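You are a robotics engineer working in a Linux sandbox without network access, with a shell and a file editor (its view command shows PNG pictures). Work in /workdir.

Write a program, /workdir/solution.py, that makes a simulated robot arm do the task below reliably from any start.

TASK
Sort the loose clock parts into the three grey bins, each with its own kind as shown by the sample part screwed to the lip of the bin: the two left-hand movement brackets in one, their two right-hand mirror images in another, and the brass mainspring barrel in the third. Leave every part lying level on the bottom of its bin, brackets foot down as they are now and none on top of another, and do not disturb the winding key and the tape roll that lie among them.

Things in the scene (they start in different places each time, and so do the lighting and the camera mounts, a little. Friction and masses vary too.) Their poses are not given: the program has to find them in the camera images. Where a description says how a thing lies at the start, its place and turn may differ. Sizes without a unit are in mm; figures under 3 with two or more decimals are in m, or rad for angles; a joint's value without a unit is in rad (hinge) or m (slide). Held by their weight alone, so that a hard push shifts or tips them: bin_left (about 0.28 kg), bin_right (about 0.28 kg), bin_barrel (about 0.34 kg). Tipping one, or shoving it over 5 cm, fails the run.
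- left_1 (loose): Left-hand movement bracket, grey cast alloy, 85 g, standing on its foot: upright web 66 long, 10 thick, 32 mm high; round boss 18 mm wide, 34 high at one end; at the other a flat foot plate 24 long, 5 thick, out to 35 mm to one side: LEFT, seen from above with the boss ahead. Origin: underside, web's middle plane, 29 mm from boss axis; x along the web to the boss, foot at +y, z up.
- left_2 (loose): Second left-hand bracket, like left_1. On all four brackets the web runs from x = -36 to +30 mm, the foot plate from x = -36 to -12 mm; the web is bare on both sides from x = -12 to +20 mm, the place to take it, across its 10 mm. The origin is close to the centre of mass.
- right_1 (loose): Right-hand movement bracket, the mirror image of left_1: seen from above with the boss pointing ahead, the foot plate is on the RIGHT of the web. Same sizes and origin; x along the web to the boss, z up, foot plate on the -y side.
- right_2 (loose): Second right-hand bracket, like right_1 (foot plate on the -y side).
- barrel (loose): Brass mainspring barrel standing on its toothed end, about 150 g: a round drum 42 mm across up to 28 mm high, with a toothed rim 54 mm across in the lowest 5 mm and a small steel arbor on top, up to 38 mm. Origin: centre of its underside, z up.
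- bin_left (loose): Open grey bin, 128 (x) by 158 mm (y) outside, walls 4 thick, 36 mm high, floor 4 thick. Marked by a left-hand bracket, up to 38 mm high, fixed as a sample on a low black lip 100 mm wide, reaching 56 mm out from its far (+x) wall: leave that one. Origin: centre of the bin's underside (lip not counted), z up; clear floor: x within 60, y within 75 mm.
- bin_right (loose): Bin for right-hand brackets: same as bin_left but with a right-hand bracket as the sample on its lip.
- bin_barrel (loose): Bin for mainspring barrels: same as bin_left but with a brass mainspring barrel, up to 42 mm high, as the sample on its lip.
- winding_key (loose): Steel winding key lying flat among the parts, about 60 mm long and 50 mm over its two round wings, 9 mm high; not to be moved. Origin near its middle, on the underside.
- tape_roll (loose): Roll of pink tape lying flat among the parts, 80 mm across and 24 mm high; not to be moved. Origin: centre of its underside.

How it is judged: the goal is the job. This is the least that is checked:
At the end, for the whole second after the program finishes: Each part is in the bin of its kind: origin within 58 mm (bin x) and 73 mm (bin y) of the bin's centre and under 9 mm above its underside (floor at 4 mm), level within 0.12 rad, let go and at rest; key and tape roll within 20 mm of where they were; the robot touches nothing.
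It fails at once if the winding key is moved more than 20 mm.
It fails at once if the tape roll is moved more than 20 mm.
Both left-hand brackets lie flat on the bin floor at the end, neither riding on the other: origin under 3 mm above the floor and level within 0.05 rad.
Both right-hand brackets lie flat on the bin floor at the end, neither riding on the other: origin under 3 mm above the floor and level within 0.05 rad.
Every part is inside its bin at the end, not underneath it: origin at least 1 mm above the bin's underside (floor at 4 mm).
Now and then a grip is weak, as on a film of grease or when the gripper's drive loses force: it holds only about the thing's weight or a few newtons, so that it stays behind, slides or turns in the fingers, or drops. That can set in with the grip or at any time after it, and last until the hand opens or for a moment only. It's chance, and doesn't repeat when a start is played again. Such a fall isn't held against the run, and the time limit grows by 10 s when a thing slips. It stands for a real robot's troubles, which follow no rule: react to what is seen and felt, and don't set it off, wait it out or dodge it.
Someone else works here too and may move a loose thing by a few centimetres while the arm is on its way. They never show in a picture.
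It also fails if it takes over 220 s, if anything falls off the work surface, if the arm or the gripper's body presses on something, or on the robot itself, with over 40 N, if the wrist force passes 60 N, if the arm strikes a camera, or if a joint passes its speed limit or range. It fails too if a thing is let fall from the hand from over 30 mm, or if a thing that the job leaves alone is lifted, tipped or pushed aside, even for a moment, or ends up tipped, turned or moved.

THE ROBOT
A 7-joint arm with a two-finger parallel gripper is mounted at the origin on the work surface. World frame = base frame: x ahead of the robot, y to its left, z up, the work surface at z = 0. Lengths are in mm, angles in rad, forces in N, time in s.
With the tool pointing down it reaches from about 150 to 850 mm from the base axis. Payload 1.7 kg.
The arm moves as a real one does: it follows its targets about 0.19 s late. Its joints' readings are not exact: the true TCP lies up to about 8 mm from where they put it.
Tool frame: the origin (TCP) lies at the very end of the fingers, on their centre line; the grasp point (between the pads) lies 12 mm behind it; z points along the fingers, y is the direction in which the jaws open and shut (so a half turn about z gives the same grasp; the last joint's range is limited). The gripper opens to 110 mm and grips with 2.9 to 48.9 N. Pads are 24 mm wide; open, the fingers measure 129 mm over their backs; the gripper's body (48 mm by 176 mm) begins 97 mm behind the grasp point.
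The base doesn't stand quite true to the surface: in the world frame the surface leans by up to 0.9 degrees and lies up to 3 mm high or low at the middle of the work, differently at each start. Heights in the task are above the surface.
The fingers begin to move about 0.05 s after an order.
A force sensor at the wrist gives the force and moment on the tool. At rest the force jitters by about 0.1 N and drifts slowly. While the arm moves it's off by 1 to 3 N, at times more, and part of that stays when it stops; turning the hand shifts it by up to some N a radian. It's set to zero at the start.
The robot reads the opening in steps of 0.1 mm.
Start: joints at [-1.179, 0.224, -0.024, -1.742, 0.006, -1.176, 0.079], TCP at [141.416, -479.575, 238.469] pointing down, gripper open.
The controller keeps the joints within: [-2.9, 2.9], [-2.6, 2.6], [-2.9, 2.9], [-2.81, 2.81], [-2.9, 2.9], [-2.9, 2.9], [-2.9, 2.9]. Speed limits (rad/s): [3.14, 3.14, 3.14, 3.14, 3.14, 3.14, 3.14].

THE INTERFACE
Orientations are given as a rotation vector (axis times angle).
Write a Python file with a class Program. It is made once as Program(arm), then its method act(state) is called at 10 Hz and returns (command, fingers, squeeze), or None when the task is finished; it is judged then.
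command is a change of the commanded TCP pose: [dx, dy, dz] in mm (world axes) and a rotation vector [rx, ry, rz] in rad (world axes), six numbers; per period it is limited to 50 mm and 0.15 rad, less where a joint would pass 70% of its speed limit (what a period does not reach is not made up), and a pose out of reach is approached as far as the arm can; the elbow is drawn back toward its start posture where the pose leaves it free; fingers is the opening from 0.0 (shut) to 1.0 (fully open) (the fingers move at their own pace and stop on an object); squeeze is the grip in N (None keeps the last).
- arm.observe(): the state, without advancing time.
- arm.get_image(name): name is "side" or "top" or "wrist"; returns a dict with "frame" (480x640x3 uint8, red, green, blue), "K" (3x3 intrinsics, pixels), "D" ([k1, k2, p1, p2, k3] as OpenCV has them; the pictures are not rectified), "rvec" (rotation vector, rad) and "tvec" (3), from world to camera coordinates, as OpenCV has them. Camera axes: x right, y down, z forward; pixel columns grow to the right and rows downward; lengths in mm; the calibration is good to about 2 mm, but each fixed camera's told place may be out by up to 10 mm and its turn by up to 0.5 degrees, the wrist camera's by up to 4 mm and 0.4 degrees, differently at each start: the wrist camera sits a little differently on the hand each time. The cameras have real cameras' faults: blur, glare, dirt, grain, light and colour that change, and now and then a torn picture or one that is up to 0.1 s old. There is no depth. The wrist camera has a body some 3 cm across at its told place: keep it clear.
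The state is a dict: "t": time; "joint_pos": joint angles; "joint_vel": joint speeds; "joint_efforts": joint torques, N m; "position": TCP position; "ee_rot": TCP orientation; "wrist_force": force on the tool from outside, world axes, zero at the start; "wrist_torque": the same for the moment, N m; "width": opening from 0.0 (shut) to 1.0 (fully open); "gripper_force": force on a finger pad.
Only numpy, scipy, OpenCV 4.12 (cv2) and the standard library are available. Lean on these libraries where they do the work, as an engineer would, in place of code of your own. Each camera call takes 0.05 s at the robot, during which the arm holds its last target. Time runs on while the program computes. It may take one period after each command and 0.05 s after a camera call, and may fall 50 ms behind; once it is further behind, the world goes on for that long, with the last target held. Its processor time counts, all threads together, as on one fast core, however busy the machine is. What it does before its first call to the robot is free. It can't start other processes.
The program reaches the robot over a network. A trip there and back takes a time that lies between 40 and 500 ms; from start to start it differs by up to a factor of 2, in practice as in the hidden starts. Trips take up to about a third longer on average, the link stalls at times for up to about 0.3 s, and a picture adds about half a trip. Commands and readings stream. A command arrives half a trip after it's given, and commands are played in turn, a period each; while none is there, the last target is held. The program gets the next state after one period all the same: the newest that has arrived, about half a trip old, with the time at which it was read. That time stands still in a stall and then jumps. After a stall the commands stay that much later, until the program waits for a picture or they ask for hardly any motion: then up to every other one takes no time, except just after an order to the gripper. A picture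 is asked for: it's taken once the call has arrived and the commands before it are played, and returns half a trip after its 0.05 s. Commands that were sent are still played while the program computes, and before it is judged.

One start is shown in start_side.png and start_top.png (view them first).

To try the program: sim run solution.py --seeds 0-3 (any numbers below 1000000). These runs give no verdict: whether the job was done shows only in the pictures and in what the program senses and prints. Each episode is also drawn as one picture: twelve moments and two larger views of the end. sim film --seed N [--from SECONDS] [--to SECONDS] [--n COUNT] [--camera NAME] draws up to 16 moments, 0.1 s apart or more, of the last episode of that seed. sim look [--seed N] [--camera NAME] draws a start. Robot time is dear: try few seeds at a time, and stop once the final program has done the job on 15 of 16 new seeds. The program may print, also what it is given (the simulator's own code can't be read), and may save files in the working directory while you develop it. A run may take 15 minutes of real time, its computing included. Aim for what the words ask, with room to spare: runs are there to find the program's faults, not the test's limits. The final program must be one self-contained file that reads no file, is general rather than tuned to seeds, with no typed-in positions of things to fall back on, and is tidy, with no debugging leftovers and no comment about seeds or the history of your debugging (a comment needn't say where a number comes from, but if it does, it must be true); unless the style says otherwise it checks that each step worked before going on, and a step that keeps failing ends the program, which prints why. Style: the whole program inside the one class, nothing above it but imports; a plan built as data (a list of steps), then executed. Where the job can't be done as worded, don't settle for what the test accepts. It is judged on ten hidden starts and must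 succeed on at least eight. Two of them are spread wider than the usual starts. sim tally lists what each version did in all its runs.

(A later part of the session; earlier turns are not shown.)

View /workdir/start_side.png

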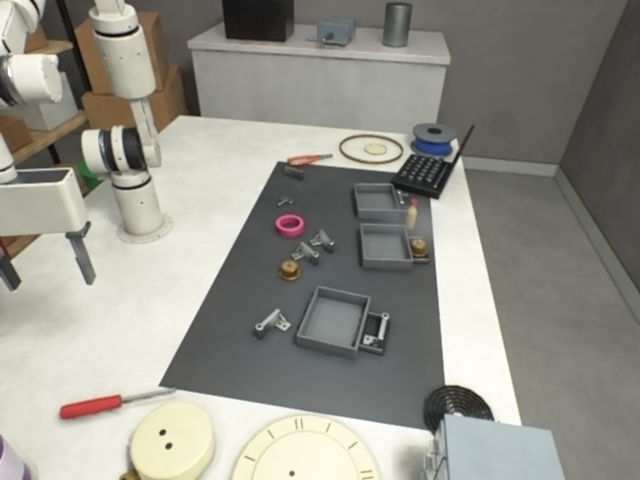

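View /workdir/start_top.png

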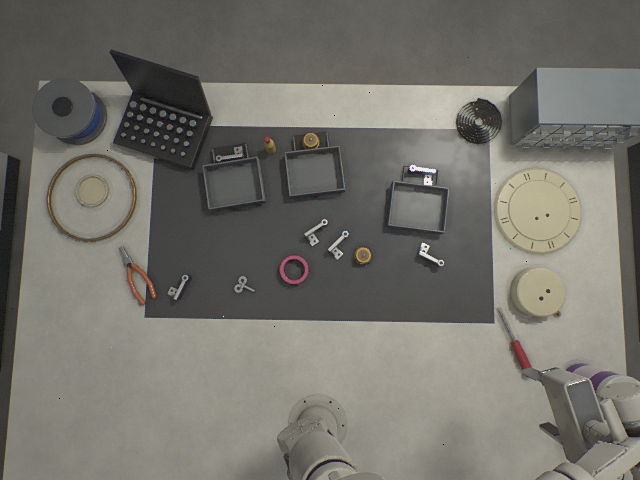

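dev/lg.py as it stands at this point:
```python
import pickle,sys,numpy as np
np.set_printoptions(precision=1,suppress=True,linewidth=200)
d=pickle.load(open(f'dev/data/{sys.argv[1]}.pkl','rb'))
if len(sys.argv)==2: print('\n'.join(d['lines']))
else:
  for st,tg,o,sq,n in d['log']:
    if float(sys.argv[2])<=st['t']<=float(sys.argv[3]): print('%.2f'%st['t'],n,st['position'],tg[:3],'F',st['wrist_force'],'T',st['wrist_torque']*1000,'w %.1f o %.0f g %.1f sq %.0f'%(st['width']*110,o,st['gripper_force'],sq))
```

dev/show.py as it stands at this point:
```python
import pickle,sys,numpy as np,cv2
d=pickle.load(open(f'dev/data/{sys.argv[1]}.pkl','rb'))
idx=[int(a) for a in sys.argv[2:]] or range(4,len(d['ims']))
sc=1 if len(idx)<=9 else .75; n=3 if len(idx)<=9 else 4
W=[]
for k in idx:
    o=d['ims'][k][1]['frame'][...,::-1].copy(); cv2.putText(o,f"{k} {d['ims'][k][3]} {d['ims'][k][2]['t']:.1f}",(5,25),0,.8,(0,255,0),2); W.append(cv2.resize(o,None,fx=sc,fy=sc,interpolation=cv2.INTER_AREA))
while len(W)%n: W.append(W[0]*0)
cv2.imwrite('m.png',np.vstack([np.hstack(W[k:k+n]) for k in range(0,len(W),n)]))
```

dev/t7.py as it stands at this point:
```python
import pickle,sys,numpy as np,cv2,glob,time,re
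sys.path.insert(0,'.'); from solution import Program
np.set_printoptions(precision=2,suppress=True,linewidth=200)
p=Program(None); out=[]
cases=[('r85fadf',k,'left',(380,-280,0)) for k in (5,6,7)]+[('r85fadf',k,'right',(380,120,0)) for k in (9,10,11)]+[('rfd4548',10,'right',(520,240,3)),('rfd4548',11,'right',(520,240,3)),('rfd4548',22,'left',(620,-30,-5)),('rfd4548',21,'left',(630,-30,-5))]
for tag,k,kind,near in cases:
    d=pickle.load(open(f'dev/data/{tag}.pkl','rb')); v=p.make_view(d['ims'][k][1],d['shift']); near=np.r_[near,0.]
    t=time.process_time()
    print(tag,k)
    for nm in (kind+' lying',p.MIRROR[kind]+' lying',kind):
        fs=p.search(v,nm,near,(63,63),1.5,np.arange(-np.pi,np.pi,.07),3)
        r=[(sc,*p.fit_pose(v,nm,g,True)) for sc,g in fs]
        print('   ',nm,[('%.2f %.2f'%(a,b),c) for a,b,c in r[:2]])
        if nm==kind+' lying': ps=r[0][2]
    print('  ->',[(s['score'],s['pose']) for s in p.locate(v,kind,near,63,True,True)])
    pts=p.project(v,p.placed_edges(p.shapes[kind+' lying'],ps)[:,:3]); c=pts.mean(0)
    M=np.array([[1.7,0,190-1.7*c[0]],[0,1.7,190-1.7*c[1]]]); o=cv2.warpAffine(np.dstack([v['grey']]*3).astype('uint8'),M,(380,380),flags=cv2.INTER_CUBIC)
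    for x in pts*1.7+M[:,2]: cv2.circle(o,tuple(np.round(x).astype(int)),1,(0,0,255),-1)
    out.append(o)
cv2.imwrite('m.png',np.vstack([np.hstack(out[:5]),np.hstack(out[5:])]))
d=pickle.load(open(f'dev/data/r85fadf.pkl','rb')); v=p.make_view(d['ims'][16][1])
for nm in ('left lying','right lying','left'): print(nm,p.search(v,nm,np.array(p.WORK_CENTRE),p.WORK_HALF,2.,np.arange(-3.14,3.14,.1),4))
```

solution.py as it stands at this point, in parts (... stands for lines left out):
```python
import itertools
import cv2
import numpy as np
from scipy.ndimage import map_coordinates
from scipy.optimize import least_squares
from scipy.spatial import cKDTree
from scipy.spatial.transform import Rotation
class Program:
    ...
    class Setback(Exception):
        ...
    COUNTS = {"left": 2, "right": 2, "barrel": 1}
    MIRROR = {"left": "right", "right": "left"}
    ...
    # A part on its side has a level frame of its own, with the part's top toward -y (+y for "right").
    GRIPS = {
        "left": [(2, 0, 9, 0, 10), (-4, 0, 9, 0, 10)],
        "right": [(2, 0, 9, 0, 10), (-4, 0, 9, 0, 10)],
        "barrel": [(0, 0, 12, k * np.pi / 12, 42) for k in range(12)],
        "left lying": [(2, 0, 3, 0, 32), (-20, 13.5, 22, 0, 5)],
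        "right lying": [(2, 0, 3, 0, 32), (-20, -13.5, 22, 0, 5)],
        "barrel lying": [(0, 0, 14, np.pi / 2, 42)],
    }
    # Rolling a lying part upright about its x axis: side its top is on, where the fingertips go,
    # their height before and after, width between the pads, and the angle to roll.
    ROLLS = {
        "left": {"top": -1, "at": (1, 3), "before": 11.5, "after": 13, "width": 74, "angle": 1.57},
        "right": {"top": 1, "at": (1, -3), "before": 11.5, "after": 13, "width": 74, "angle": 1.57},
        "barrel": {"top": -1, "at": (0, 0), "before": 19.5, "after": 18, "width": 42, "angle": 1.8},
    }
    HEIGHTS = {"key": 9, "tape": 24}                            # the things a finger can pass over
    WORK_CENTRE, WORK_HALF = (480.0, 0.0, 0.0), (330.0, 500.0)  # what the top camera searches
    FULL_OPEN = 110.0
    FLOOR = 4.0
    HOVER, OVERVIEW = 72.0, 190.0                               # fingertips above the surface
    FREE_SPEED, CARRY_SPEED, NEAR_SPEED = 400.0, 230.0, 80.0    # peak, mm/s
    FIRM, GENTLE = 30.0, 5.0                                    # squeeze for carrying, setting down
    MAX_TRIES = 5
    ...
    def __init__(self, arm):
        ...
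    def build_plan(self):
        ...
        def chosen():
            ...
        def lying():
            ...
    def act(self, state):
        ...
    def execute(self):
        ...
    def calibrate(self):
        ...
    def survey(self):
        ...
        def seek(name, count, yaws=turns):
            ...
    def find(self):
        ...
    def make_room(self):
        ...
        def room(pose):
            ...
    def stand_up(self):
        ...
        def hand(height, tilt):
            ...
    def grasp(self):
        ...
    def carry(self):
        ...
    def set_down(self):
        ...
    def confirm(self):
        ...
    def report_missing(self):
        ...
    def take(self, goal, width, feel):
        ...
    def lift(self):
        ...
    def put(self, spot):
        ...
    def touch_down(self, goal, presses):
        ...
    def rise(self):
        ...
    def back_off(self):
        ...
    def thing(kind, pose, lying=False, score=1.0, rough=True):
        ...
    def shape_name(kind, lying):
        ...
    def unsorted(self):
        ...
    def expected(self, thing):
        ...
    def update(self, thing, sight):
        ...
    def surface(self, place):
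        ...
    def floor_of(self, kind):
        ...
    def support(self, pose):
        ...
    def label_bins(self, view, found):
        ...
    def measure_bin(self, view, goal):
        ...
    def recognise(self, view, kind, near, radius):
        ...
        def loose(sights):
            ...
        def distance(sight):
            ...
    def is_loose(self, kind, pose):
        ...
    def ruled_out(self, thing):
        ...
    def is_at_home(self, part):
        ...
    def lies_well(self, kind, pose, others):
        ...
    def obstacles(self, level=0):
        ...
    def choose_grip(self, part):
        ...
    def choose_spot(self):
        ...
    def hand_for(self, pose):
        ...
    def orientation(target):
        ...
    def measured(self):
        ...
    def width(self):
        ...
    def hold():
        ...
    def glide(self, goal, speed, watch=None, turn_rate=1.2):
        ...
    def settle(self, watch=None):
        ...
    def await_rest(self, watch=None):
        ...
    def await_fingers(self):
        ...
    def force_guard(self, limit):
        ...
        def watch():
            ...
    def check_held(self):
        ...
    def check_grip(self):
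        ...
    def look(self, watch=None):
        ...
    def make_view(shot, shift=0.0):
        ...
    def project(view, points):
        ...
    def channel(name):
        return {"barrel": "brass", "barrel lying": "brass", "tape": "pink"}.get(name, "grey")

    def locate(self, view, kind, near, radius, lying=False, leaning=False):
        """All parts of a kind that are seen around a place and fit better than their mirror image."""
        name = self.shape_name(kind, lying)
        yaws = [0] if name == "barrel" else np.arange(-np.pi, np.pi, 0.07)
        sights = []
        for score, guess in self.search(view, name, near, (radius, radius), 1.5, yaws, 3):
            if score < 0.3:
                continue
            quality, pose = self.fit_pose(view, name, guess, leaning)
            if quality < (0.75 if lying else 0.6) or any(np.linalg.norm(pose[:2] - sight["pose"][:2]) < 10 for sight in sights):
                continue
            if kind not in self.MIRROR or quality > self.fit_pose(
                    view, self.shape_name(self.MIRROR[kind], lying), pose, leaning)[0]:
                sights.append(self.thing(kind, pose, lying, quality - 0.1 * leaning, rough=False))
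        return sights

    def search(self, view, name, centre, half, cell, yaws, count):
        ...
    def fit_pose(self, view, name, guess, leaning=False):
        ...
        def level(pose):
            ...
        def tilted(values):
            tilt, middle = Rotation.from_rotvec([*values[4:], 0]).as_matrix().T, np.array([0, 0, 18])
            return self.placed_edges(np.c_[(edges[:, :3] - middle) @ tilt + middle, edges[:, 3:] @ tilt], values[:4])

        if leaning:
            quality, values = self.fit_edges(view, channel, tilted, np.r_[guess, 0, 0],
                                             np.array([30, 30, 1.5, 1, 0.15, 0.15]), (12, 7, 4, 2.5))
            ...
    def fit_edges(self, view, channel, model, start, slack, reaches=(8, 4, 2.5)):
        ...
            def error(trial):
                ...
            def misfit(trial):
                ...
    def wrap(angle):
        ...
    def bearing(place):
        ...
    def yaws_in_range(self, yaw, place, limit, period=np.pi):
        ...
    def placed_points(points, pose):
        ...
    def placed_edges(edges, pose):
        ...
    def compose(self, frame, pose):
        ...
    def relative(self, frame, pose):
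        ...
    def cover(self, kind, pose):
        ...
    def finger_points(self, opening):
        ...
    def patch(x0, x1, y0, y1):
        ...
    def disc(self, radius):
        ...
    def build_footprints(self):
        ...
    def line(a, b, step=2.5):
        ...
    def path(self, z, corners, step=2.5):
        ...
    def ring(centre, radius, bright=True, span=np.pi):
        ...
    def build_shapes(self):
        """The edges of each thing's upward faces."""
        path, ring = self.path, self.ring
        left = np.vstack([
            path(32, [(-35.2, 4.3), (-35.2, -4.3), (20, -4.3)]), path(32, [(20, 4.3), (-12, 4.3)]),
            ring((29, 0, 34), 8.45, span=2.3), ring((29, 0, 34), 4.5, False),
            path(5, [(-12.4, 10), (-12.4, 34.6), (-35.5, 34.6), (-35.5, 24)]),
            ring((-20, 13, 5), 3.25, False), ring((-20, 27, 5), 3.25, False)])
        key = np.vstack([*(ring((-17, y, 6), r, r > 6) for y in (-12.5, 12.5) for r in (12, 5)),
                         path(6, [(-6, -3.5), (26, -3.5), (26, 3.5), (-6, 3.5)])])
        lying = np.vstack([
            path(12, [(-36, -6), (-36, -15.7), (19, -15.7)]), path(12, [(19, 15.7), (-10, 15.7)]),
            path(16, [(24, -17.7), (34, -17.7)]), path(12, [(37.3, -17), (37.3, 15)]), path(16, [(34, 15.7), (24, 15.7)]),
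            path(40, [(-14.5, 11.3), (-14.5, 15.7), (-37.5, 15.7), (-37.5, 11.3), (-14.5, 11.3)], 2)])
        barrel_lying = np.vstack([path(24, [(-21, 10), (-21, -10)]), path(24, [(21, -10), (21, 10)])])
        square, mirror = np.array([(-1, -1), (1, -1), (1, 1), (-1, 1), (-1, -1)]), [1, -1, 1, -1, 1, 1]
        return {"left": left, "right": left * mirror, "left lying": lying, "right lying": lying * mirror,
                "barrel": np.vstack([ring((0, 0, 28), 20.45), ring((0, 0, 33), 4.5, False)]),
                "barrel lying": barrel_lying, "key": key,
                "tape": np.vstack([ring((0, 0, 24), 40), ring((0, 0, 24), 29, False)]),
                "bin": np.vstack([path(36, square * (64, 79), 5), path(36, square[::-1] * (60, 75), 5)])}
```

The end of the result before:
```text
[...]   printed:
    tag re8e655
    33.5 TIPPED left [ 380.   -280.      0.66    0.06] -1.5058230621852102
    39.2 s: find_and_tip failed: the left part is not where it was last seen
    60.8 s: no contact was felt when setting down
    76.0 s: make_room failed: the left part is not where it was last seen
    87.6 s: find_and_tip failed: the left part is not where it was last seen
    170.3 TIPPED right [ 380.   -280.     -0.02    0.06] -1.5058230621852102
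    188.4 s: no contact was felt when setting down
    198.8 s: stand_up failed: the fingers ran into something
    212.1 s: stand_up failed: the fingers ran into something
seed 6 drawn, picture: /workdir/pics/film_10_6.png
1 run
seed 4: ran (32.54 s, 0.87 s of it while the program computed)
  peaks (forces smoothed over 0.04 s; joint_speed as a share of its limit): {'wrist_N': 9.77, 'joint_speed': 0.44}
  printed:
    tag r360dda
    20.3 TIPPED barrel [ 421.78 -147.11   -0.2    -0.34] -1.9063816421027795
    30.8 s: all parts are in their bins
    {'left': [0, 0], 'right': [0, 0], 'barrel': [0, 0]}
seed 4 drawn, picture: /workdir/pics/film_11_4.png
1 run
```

```bash
cd /workdir; python3 dev/lg.py re8e655 | awk '$1>30 && ($1<125 || $1>168)' | cut -c1-130; python3 dev/show.py re8e655 5 6 7 8 9 10 11 12 13 14 15 16 17 18 19 20; cp m.png m2.png; python3 dev/show.py r360dda 5 6 7
```

View /workdir/m2.png

View /workdir/m.png

```text
36.9    fit 5 left lying lean 0.74 [ 372.93 -286.03   -0.26    0.08]
36.9    fit 5 left lying lean 0.57 [ 357.66 -286.66    0.22   -3.06]
38.0    fit 6 left lying lean 0.71 [ 372.27 -286.16   -0.77    0.08]
38.0    fit 6 left lying lean 0.68 [ 363.19 -285.67    0.01   -3.09]
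39.2    fit 7 left lying lean 0.74 [ 372.25 -286.17   -0.78    0.08]
39.2 SETBACK the left part is not where it was last seen
39.2 STEP find_and_tip None w=110.0 [ 380.   -280.    190.66    0.06    0.  ]
42.2 binscores [0.79 0.74 0.71]
47.6    fit 11 left lying lean 0.84 [ 374.91 -286.52   -1.29    0.07]
47.6    fit 11 right lying lean 0.64 [ 374.93 -287.1    -2.35    0.06]
47.6    fit 11 left lying lean 0.53 [ 401.05 -284.53   -0.74    0.07]
47.6 STEP make_room left w=110.0 [ 379.91 -287.63   72.66    0.06    0.  ]
63.7    fit 12 left lying lean 0.85 [ 383.27 -281.56   -0.52   -0.64]
63.7    fit 12 right lying lean 0.47 [ 378.16 -278.77   -1.3    -0.66]
66.3    fit 13 left lying lean 0.64 [ 378.45 -279.33   -0.78   -0.64]
68.5    fit 14 left lying lean 0.83 [ 383.29 -281.65   -0.14   -0.64]
68.5    fit 14 left lying lean 0.75 [ 372.07 -271.44    0.8     2.51]
71.2    fit 15 left lying lean 0.74 [ 379.7  -280.16   -1.     -0.64]
73.5    fit 16 left lying lean 0.77 [ 383.12 -281.43   -0.5    -0.63]
73.5    fit 16 right lying lean 0.46 [ 378.49 -278.35   -1.06   -0.67]
76.0    fit 17 left lying lean 0.74 [ 379.83 -280.2    -1.03   -0.64]
76.0 SETBACK the left part is not where it was last seen
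76.0 STEP find_and_tip None w=110.0 [ 383.12 -281.43   72.66   -0.63    0.  ]
78.3 binscores [0.81 0.75 0.72]
83.1    fit 21 left  0.46 [ 374.69 -284.64   21.57   -0.63]
83.1    fit 21 left lean 0.46 [ 372.09 -284.12    0.82   -0.61]
83.1    fit 21 left lying lean 0.61 [ 378.72 -278.66   -0.08   -0.65]
84.2    fit 22 left lean 0.48 [ 371.94 -284.12    0.69   -0.61]
84.2    fit 22 left lying lean 0.67 [ 378.72 -278.65   -0.12   -0.64]
85.1    fit 23 left lying lean 0.86 [ 383.52 -281.44   -0.28   -0.64]
85.1    fit 23 right lying lean 0.48 [ 378.65 -278.27   -0.84   -0.67]
85.1    fit 23 left lying lean 0.53 [ 367.95 -269.39    0.04    2.49]
87.6    fit 24 left lying lean 0.72 [ 379.8  -280.08   -1.01   -0.64]
87.6    fit 24 left lying lean 0.48 [ 358.15 -262.99   -0.19    2.51]
87.6 SETBACK the left part is not where it was last seen
87.6 STEP find_and_tip None w=110.0 [ 383.52 -281.44   72.66   -0.64    0.  ]
90.0 binscores [0.8  0.75 0.72]
95.3    fit 28 left  0.47 [ 373.34 -286.27  -10.47   -0.6 ]
95.3    fit 28 left lean 0.5 [ 374.49 -287.29    0.73   -0.61]
95.3    fit 28 left lying lean 0.83 [ 383.7  -281.6     0.25   -0.64]
95.3    fit 28 right lying lean 0.46 [ 378.96 -278.35   -0.53   -0.67]
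95.3    fit 28 left lying lean 0.62 [ 369.84 -272.83    0.83   -0.64]
97.9    fit 29 left lean 0.49 [ 388.99 -271.31    1.94    2.53]
97.9    fit 29 left lying lean 0.87 [ 383.83 -282.55    0.09   -0.64]
97.9    fit 29 right lying lean 0.54 [ 383.3  -283.27    0.02   -0.65]
97.9 STEP make_room left w=110.0 [ 383.7  -281.6    72.66   -0.64    0.  ]
97.9 STEP stand_up left w=110.0 [ 383.7  -281.6    72.66   -0.64    0.  ]
121.5    fit 30 left  0.86 [ 382.18 -282.6     1.57   -0.59]
121.5    fit 30 right  0.66 [ 382.18 -282.62    0.49   -0.59]
123.5    fit 31 left  0.89 [ 382.07 -283.47    0.8    -0.58]
123.5    fit 31 right  0.67 [ 381.58 -283.34   -3.02   -0.59]
123.5 STEP grasp left w=110.0 [ 382.18 -282.6    72.66   -0.59    0.  ]
173.5    fit 35 right lying lean 0.91 [ 373.01 -277.04   -1.      0.07]
173.5    fit 35 left lying lean 0.48 [ 370.22 -276.97   -1.16    0.13]
173.5    fit 35 right lying lean 0.49 [ 359.64 -277.68   -0.22   -3.08]
176.1    fit 36 right lying lean 0.92 [ 372.95 -277.77   -2.21    0.06]
176.1    fit 36 left lying lean 0.49 [ 372.72 -277.31   -3.01    0.06]
176.1    fit 36 right lying lean 0.57 [ 362.13 -278.34    0.42   -3.08]
176.1 STEP make_room right w=110.0 [ 373.01 -277.04   72.14    0.07    0.  ]
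190.6    fit 37 right lean 0.46 [ 377.81 -263.17    0.12   -0.65]
190.6    fit 37 right lying lean 0.92 [ 379.42 -280.06   -2.97   -0.62]
190.6    fit 37 left lying lean 0.63 [ 379.47 -279.62   -4.42   -0.64]
190.6 STEP stand_up right w=110.0 [ 380.   -280.     71.98   -0.64    0.  ]
198.8 SETBACK the fingers ran into something
200.8 STEP find_and_tip right w=96.0 [ 378.49 -283.08   71.98   -2.19    0.  ]
204.2    fit 38 right lean 0.46 [ 378.69 -264.07    0.46   -0.66]
204.2    fit 38 right lying lean 0.92 [ 379.53 -279.76   -2.73   -0.62]
204.2    fit 38 left lying lean 0.51 [ 379.66 -279.33   -3.87   -0.62]
204.2    fit 38 right lying lean 0.62 [ 370.63 -273.58   -0.87    2.52]
204.2 STEP make_room right w=110.0 [ 379.42 -280.06   71.99   -0.62    0.  ]
204.2 STEP stand_up right w=110.0 [ 379.42 -280.06   71.99   -0.62    0.  ]
212.1 SETBACK the fingers ran into something
214.1 STEP find_and_tip right w=96.0 [ 378.61 -282.79   71.98   -2.19    0.  ]
```

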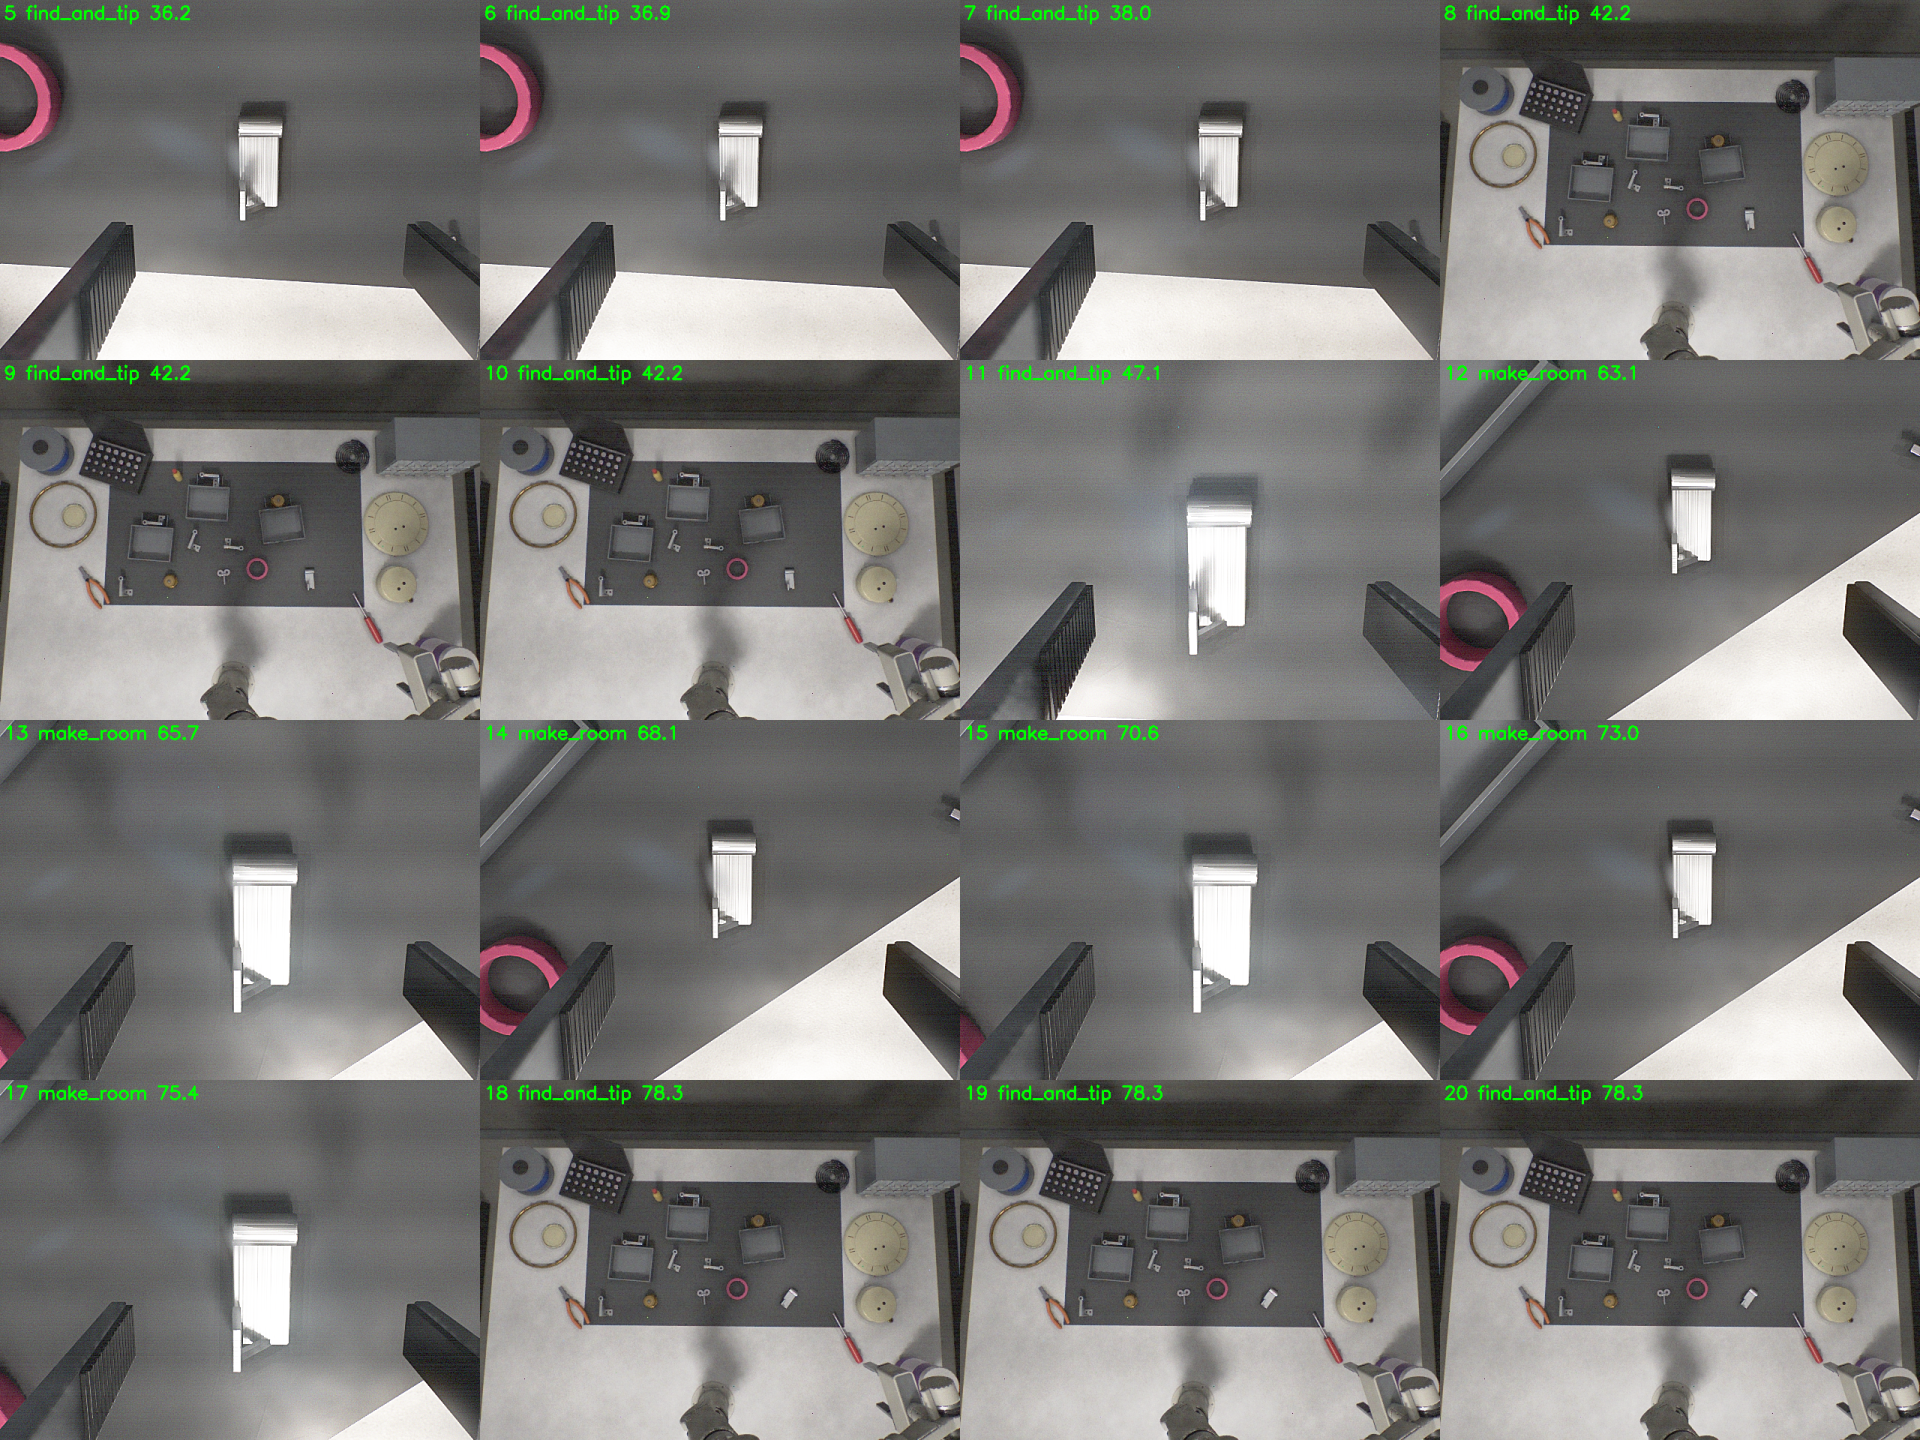

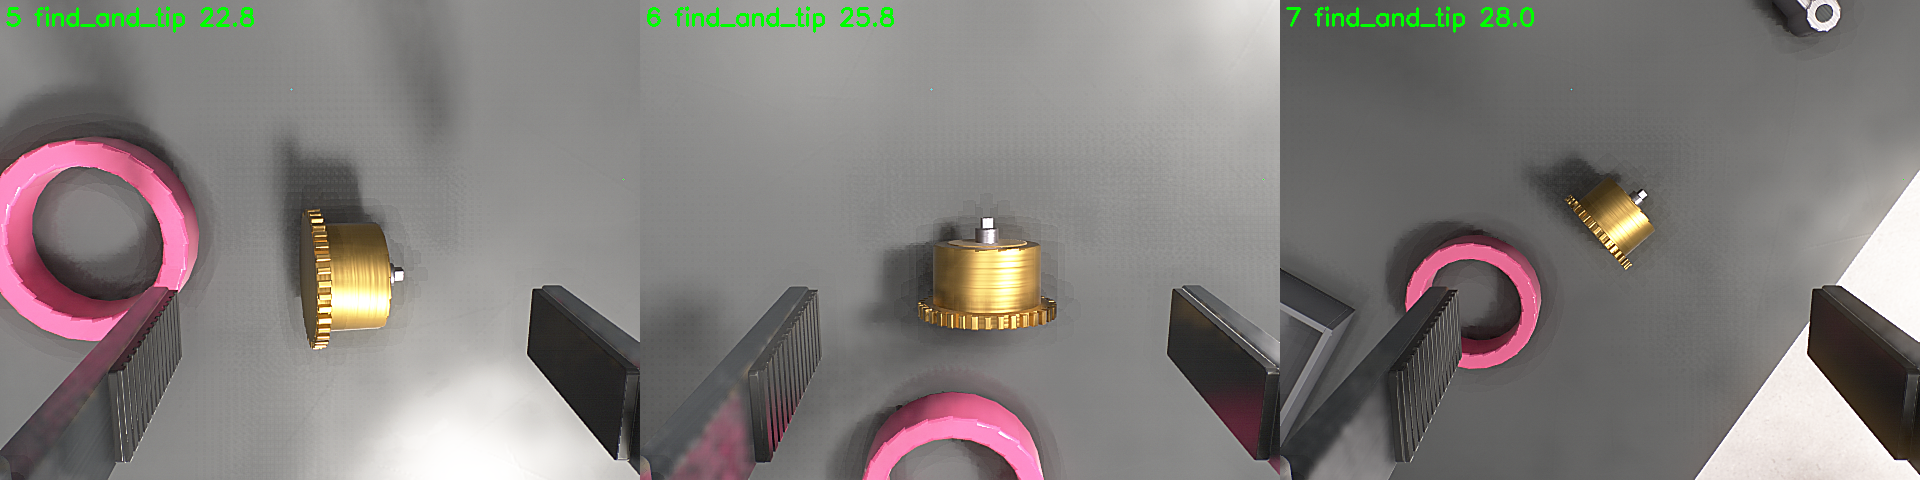

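```bash
cd /workdir; python3 - <<'E'
exec(open('/workdir/dev/ed.py').read())
between("        lying = np.vstack([\n","        square, mirror",'''        lying = np.vstack([
            path(10, [(-35.8, -7), (-35.8, -15.7)], 1), path(12, [(-35, -15.7), (19, -15.7)], 4),
            path(12, [(19, 15.7), (-10, 15.7)], 4),
            path(17, [(25, -17.7), (32, -17.7)], 1.5), path(17, [(32, 15.7), (25, 15.7)], 1.5),
            path(40, [(-14.5, 15.7), (-37.5, 15.7)]), path(40, [(-37.5, 11.3), (-14.5, 11.3)]),
            path(40, [(-14.5, 12), (-14.5, 15)], 0.7), path(40, [(-37.5, 15), (-37.5, 12)], 0.7)])
        # The barrel's outline from the side in its own frame, then tipped onto rim and top edge.
        side = np.vstack([self.line((-21, 0, 6), (-21, 0, 27), 1.5), self.line((-26.5, 0, 0), (-26.5, 0, 5), 1),
                          self.line((-26, 0, 5), (-22, 0, 5), 1)])
        arcs = [ring((0, 0, z), radius, span=1.2)[:, [1, 0, 2, 4, 3, 5]] for z, radius in ((28, 21), (0, 26))]
        outline = np.vstack([side, side * [-1, 1, 1, 1, -1, -1], arcs[0], arcs[1] * [1, 1, 1, -1, -1, -1]])
        tip = Rotation.from_euler("x", 1.825)
        barrel_lying = np.c_[tip.apply(outline[:, :3] - [0, 0, 17.5]) + [0, 0, 23], tip.apply(outline[:, 3:])]
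''')
rep("np.array([30, 30, 1.5, 1, 0.15, 0.15])","np.array([30, 30, 0.3, 1, 0.15, 0.15])")
rep("(0.75 if lying else 0.6)","(0.68 if lying else 0.6)")
save()
E
sed -i "s/^cases=.*/cases=[('r85fadf',k,'left',(380,-280,0)) for k in (5,6,7)]+[('r85fadf',k,'right',(380,120,0)) for k in (9,11)]+[('rfd4548',10,'right',(520,240,3)),('rfd4548',11,'right',(520,240,3)),('rfd4548',22,'left',(620,-30,-5))]+[('re8e655',k,'left',(380,-280,0)) for k in (5,13,17,21)]+[('r360dda',k,'barrel',(420,-148,0)) for k in (5,6,7)]/; s/p.MIRROR\[kind\]+' lying'/p.MIRROR.get(kind,kind)+' lying'/; s/np.hstack(out\[5:\])/np.hstack(out[5:10]),np.hstack(out[10:])/; s/v\['grey'\]\]/v[p.channel(kind)].clip(0,255)]/" dev/t7.py
cat >> dev/t7.py <<'E'
d=pickle.load(open(f'dev/data/r360dda.pkl','rb')); v=p.make_view(d['ims'][8][1])
for nm in ('barrel lying','barrel'): print(nm,p.search(v,nm,np.array(p.WORK_CENTRE),p.WORK_HALF,2.,np.arange(-3.14,3.14,.1),4))
v=p.make_view(d['ims'][4][1],d['shift']); print(p.locate(v,'barrel',np.array([420,-148,0,0.]),60,True,True),p.locate(v,'barrel',np.array([420,-148,0,0.]),60))
E
python3 dev/t7.py | sed 's/array//g; s/np.float64//g'
```

View /workdir/m.png

```text
r85fadf 5
    left lying [('0.83 0.86', ([ 376.8 , -274.66,   -0.01,   -3.09])), ('0.52 0.52', ([ 347.75, -277.19,   -0.01,    3.2 ]))]
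    right lying [('0.59 0.73', ([ 389.24, -274.92,   -0.03,    0.05])), ('0.50 0.50', ([ 354.11, -255.36,   -0.01,    1.6 ]))]
    left [('0.35 0.39', ([ 353.42, -273.06,   -0.02,   -1.34])), ('0.34 0.28', ([ 369.4 , -303.98,   -0.  ,    0.09]))]
  -> [((0.7636363636363637), ([ 376.8 , -274.66,   -0.01,   -3.09]))]
r85fadf 6
    left lying [('0.94 1.00', ([ 379.28, -274.6 ,    0.  ,   -3.09])), ('0.50 0.47', ([ 360.22, -253.94,   -0.  ,    1.56]))]
    right lying [('0.66 0.68', ([ 393.57, -275.91,   -0.  ,    0.05])), ('0.52 0.50', ([ 433.76, -271.89,   -0.01,    0.03]))]
    left [('0.39 0.32', ([ 421.67, -288.82,    0.  ,    0.11])), ('0.36 0.47', ([ 360.97, -288.54,   -0.  ,    0.1 ]))]
  -> [((0.9), ([ 379.28, -274.6 ,    0.  ,   -3.09]))]
r85fadf 7
    left lying [('0.94 1.00', ([ 377.85, -273.68,   -0.01,   -3.09])), ('0.56 0.58', ([ 362.88, -253.82,   -0.01,    1.59]))]
    right lying [('0.62 0.41', ([ 389.93, -273.76,   -0.  ,   -3.06])), ('0.50 0.53', ([ 430.31, -270.53,    0.  ,    0.07]))]
    left [('0.43 0.45', ([ 360.27, -287.62,   -0.  ,    0.12])), ('0.32 0.46', ([ 400.9 , -287.81,    0.  ,    0.04]))]
  -> [((0.9), ([ 377.85, -273.68,   -0.01,   -3.09]))]
r85fadf 9
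    right lying [('0.95 0.98', ([374.36, 119.65,  -0.05,   1.  ])), ('0.47 0.53', ([365.61, 143.49,  -0.01,   2.54]))]
    left lying [('0.68 0.55', ([365.15, 107.64,  -0.01,  -2.2 ])), ('0.52 0.56', ([360.89, 180.51,  -0.02,  -1.98]))]
    right [('0.43 0.44', ([377.03, 166.36,   0.01,   1.1 ])), ('0.39 0.54', ([386.07, 113.23,   0.03,  -2.16]))]
  -> [((0.8848484848484849), ([374.36, 119.65,  -0.05,   1.  ]))]
r85fadf 11
    right lying [('0.93 1.00', ([374.25, 121.3 ,  -0.02,   1.01])), ('0.47 0.53', ([363.82, 142.87,  -0.01,   2.56]))]
    left lying [('0.62 0.73', ([367.51, 108.57,   0.01,  -2.14])), ('0.51 0.50', ([362.53, 177.11,   0.  ,  -1.84]))]
    right [('0.41 0.34', ([374.34, 168.45,   0.01,   1.18])), ('0.40 0.44', ([381.8 , 113.89,  -0.02,  -2.31]))]
  -> [((0.9), ([374.25, 121.3 ,  -0.02,   1.01]))]
rfd4548 10
    right lying [('0.55 0.67', ([501.66, 225.89,   3.03,  -0.11])), ('0.55 0.95', ([526.48, 229.6 ,   2.98,  -0.23]))]
    left lying [('0.56 0.61', ([572.55, 293.51,   2.99,  -1.76])), ('0.54 0.76', ([510.33, 223.93,   2.96,   2.92]))]
    right [('0.67 0.75', ([514.48, 256.32,   3.01,  -0.14])), ('0.48 0.50', ([481.31, 214.16,   3.01,   2.92]))]
  -> [((0.8545454545454546), ([526.48, 229.6 ,   2.98,  -0.23]))]
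rfd4548 11
    right lying [('0.68 0.88', ([526.6 , 229.92,   3.02,  -0.22])), ('0.68 0.58', ([500.77, 228.92,   2.99,   0.01]))]
    left lying [('0.58 0.67', ([521.42, 224.07,   3.01,   2.94])), ('0.55 0.61', ([572.43, 293.12,   3.  ,  -1.76]))]
    right [('0.62 0.77', ([514.33, 256.34,   2.99,  -0.14])), ('0.58 0.53', ([479.28, 211.89,   3.  ,   2.91]))]
  -> [((0.7787878787878788), ([526.6 , 229.92,   3.02,  -0.22]))]
rfd4548 22
    left lying [('0.84 1.00', ([594.52, -32.97,  -5.  ,  -2.03])), ('0.58 0.65', ([625.75, -39.46,  -5.  ,  -1.58]))]
    right lying [('0.60 0.53', ([595.1 , -34.89,  -5.  ,   1.07])), ('0.59 0.59', ([624.84, -50.4 ,  -5.01,   1.48]))]
    left [('0.52 0.41', ([636.96, -54.79,  -5.  ,  -1.58])), ('0.47 0.35', ([667.82, -15.52,  -5.01,  -1.48]))]
  -> [((0.9), ([594.52, -32.97,  -5.  ,  -2.03]))]
re8e655 5
    left lying [('0.93 0.94', ([ 378.33, -285.36,   -0.03,    0.06])), ('0.59 0.56', ([ 394.54, -305.3 ,    0.  ,   -1.5 ]))]
    right lying [('0.74 0.67', ([ 373.37, -285.8 ,   -0.03,   -3.06])), ('0.63 0.58', ([ 392.61, -263.2 ,   -0.  ,    1.65]))]
    left [('0.41 0.40', ([ 407.12, -283.25,   -0.01,    1.61])), ('0.35 0.46', ([ 374.53, -272.47,   -0.01,   -3.02]))]
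  -> [((0.8393939393939395), ([ 378.33, -285.36,   -0.03,    0.06]))]
re8e655 13
    left lying [('0.96 0.76', ([ 382.92, -282.  ,   -0.06,   -0.64])), ('0.48 0.56', ([ 388.42, -312.35,    0.  ,   -2.21]))]
    right lying [('0.69 0.71', ([ 379.16, -279.46,   -0.03,    2.51])), ('0.50 0.47', ([ 344.29, -254.41,   -0.02,    2.55]))]
    left [('0.36 0.31', ([ 420.16, -286.2 ,   -0.01,    0.87])), ('0.33 0.25', ([ 362.09, -298.74,    0.02,   -2.22]))]
  -> [((0.6575757575757576), ([ 382.92, -282.  ,   -0.06,   -0.64]))]
re8e655 17
    left lying [('0.96 0.94', ([ 383.11, -282.05,   -0.07,   -0.64])), ('0.50 0.42', ([ 385.25, -309.6 ,    0.01,   -2.16]))]
    right lying [('0.69 0.71', ([ 380.68, -280.36,   -0.03,    2.52])), ('0.51 0.48', ([ 343.39, -253.8 ,   -0.03,    2.54]))]
    left [('0.36 0.33', ([ 422.37, -286.41,   -0.03,    0.82])), ('0.34 0.25', ([ 392.39, -257.18,   -0.03,    2.69]))]
  -> [((0.8393939393939395), ([ 383.11, -282.05,   -0.07,   -0.64]))]
re8e655 21
    left lying [('0.94 0.88', ([ 383.28, -281.19,   -0.04,   -0.64])), ('0.45 0.39', ([ 382.23, -307.12,    0.  ,   -2.22]))]
    right lying [('0.71 0.73', ([ 378.76, -278.12,   -0.01,    2.52])), ('0.49 0.45', ([ 406.23, -272.36,    0.  ,    0.93]))]
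    left [('0.33 0.46', ([ 372.02, -284.13,    0.01,   -0.61])), ('0.32 0.27', ([ 401.82, -266.8 ,   -0.  ,    1.  ]))]
  -> [((0.7787878787878788), ([ 383.28, -281.19,   -0.04,   -0.64]))]
r360dda 5
    barrel lying [('0.71 0.77', ([ 419.91, -148.57,    0.02,   -0.3 ])), ('0.44 0.00', ([ 432.05, -108.31,   -0.  ,   -0.51]))]
    barrel lying [('0.71 0.77', ([ 419.91, -148.57,    0.02,   -0.3 ])), ('0.44 0.00', ([ 432.05, -108.31,   -0.  ,   -0.51]))]
    barrel [('0.54 0.27', ([ 418.64, -146.64,    0.  ,   -2.11])), ('0.35 0.27', ([ 407.25, -149.7 ,    0.  ,    3.  ]))]
  -> [((0.6745098039215687), ([ 419.91, -148.57,    0.02,   -0.3 ]))]
r360dda 6
    barrel lying [('0.88 0.99', ([ 422.64, -149.63,    0.03,   -0.33])), ('0.45 0.15', ([ 483.8 , -119.83,   -0.  ,    0.18]))]
    barrel lying [('0.88 0.99', ([ 422.64, -149.63,    0.03,   -0.33])), ('0.45 0.15', ([ 483.8 , -119.83,   -0.  ,    0.18]))]
    barrel [('0.64 0.45', ([ 422.77, -145.35,    0.  ,   -2.92])), ('0.41 0.27', ([454.09, -85.43,   0.01,  -1.95]))]
  -> [((0.8901960784313726), ([ 422.64, -149.63,    0.03,   -0.33]))]
r360dda 7
    barrel lying [('0.87 0.93', ([ 420.93, -148.58,   -0.04,   -0.32])), ('0.44 0.28', ([464.78, -87.7 ,  -0.01,   0.35]))]
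    barrel lying [('0.87 0.93', ([ 420.93, -148.58,   -0.04,   -0.32])), ('0.44 0.28', ([464.78, -87.7 ,  -0.01,   0.35]))]
    barrel [('0.45 0.35', ([ 421.2 , -149.37,   -0.  ,   -3.29])), ('0.37 0.33', ([ 412.08, -143.56,   -0.  ,   -0.54]))]
  -> [((0.8313725490196079), ([ 420.93, -148.58,   -0.04,   -0.32]))]
left lying [(0.9221212121212121, ([ 374.  , -270.  ,    0.  ,   -3.04])), (0.7542424242424243, ([368.  , 122.  ,   0.  ,  -2.14])), (0.6828787878787879, ([ 348.  , -494.  ,    0.  ,   -0.14])), (0.6686363636363637, ([ 668.  , -356.  ,    0.  ,    1.36]))]
right lying [(0.8484848484848485, ([370.  , 124.  ,   0.  ,   0.96])), (0.8098484848484849, ([ 368.  , -268.  ,    0.  ,   -3.04])), (0.6978787878787879, ([ 480.  , -494.  ,    0.  ,   -3.04])), (0.686060606060606, ([452.  , 494.  ,   0.  ,   0.06]))]
left [(0.9171052631578948, ([362.  , 238.  ,   0.  ,   2.86])), (0.8767543859649123, ([610.  , 354.  ,   0.  ,   1.36])), (0.5921052631578947, ([ 668.  , -352.  ,    0.  ,    1.36])), (0.5829824561403508, ([392.  , 376.  ,   0.  ,  -1.54]))]
barrel lying [(0.6897058823529412, ([ 414.  , -140.  ,    0.  ,   -0.44])), (0.6840196078431372, ([378.  , 216.  ,   0.  ,   1.46])), (0.6758823529411765, ([752.  , 220.  ,   0.  ,   0.56])), (0.6148039215686275, ([332.  , 492.  ,   0.  ,   0.16]))]
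barrel [(0.9687179487179487, ([684.  ,  74.  ,   0.  ,  -1.94])), (0.6333333333333333, ([ 416.  , -144.  ,    0.  ,   -2.54])), (0.5978205128205129, ([766.  , 228.  ,   0.  ,   1.46])), (0.5902564102564103, ([752.  , 220.  ,   0.  ,   0.66]))]
[] [{'kind': 'barrel', 'pose': ([ 421.78, -147.09,   -0.22,   -0.  ]), 'lying': False, 'score': (0.9230769230769231), 'rough': False}]
```

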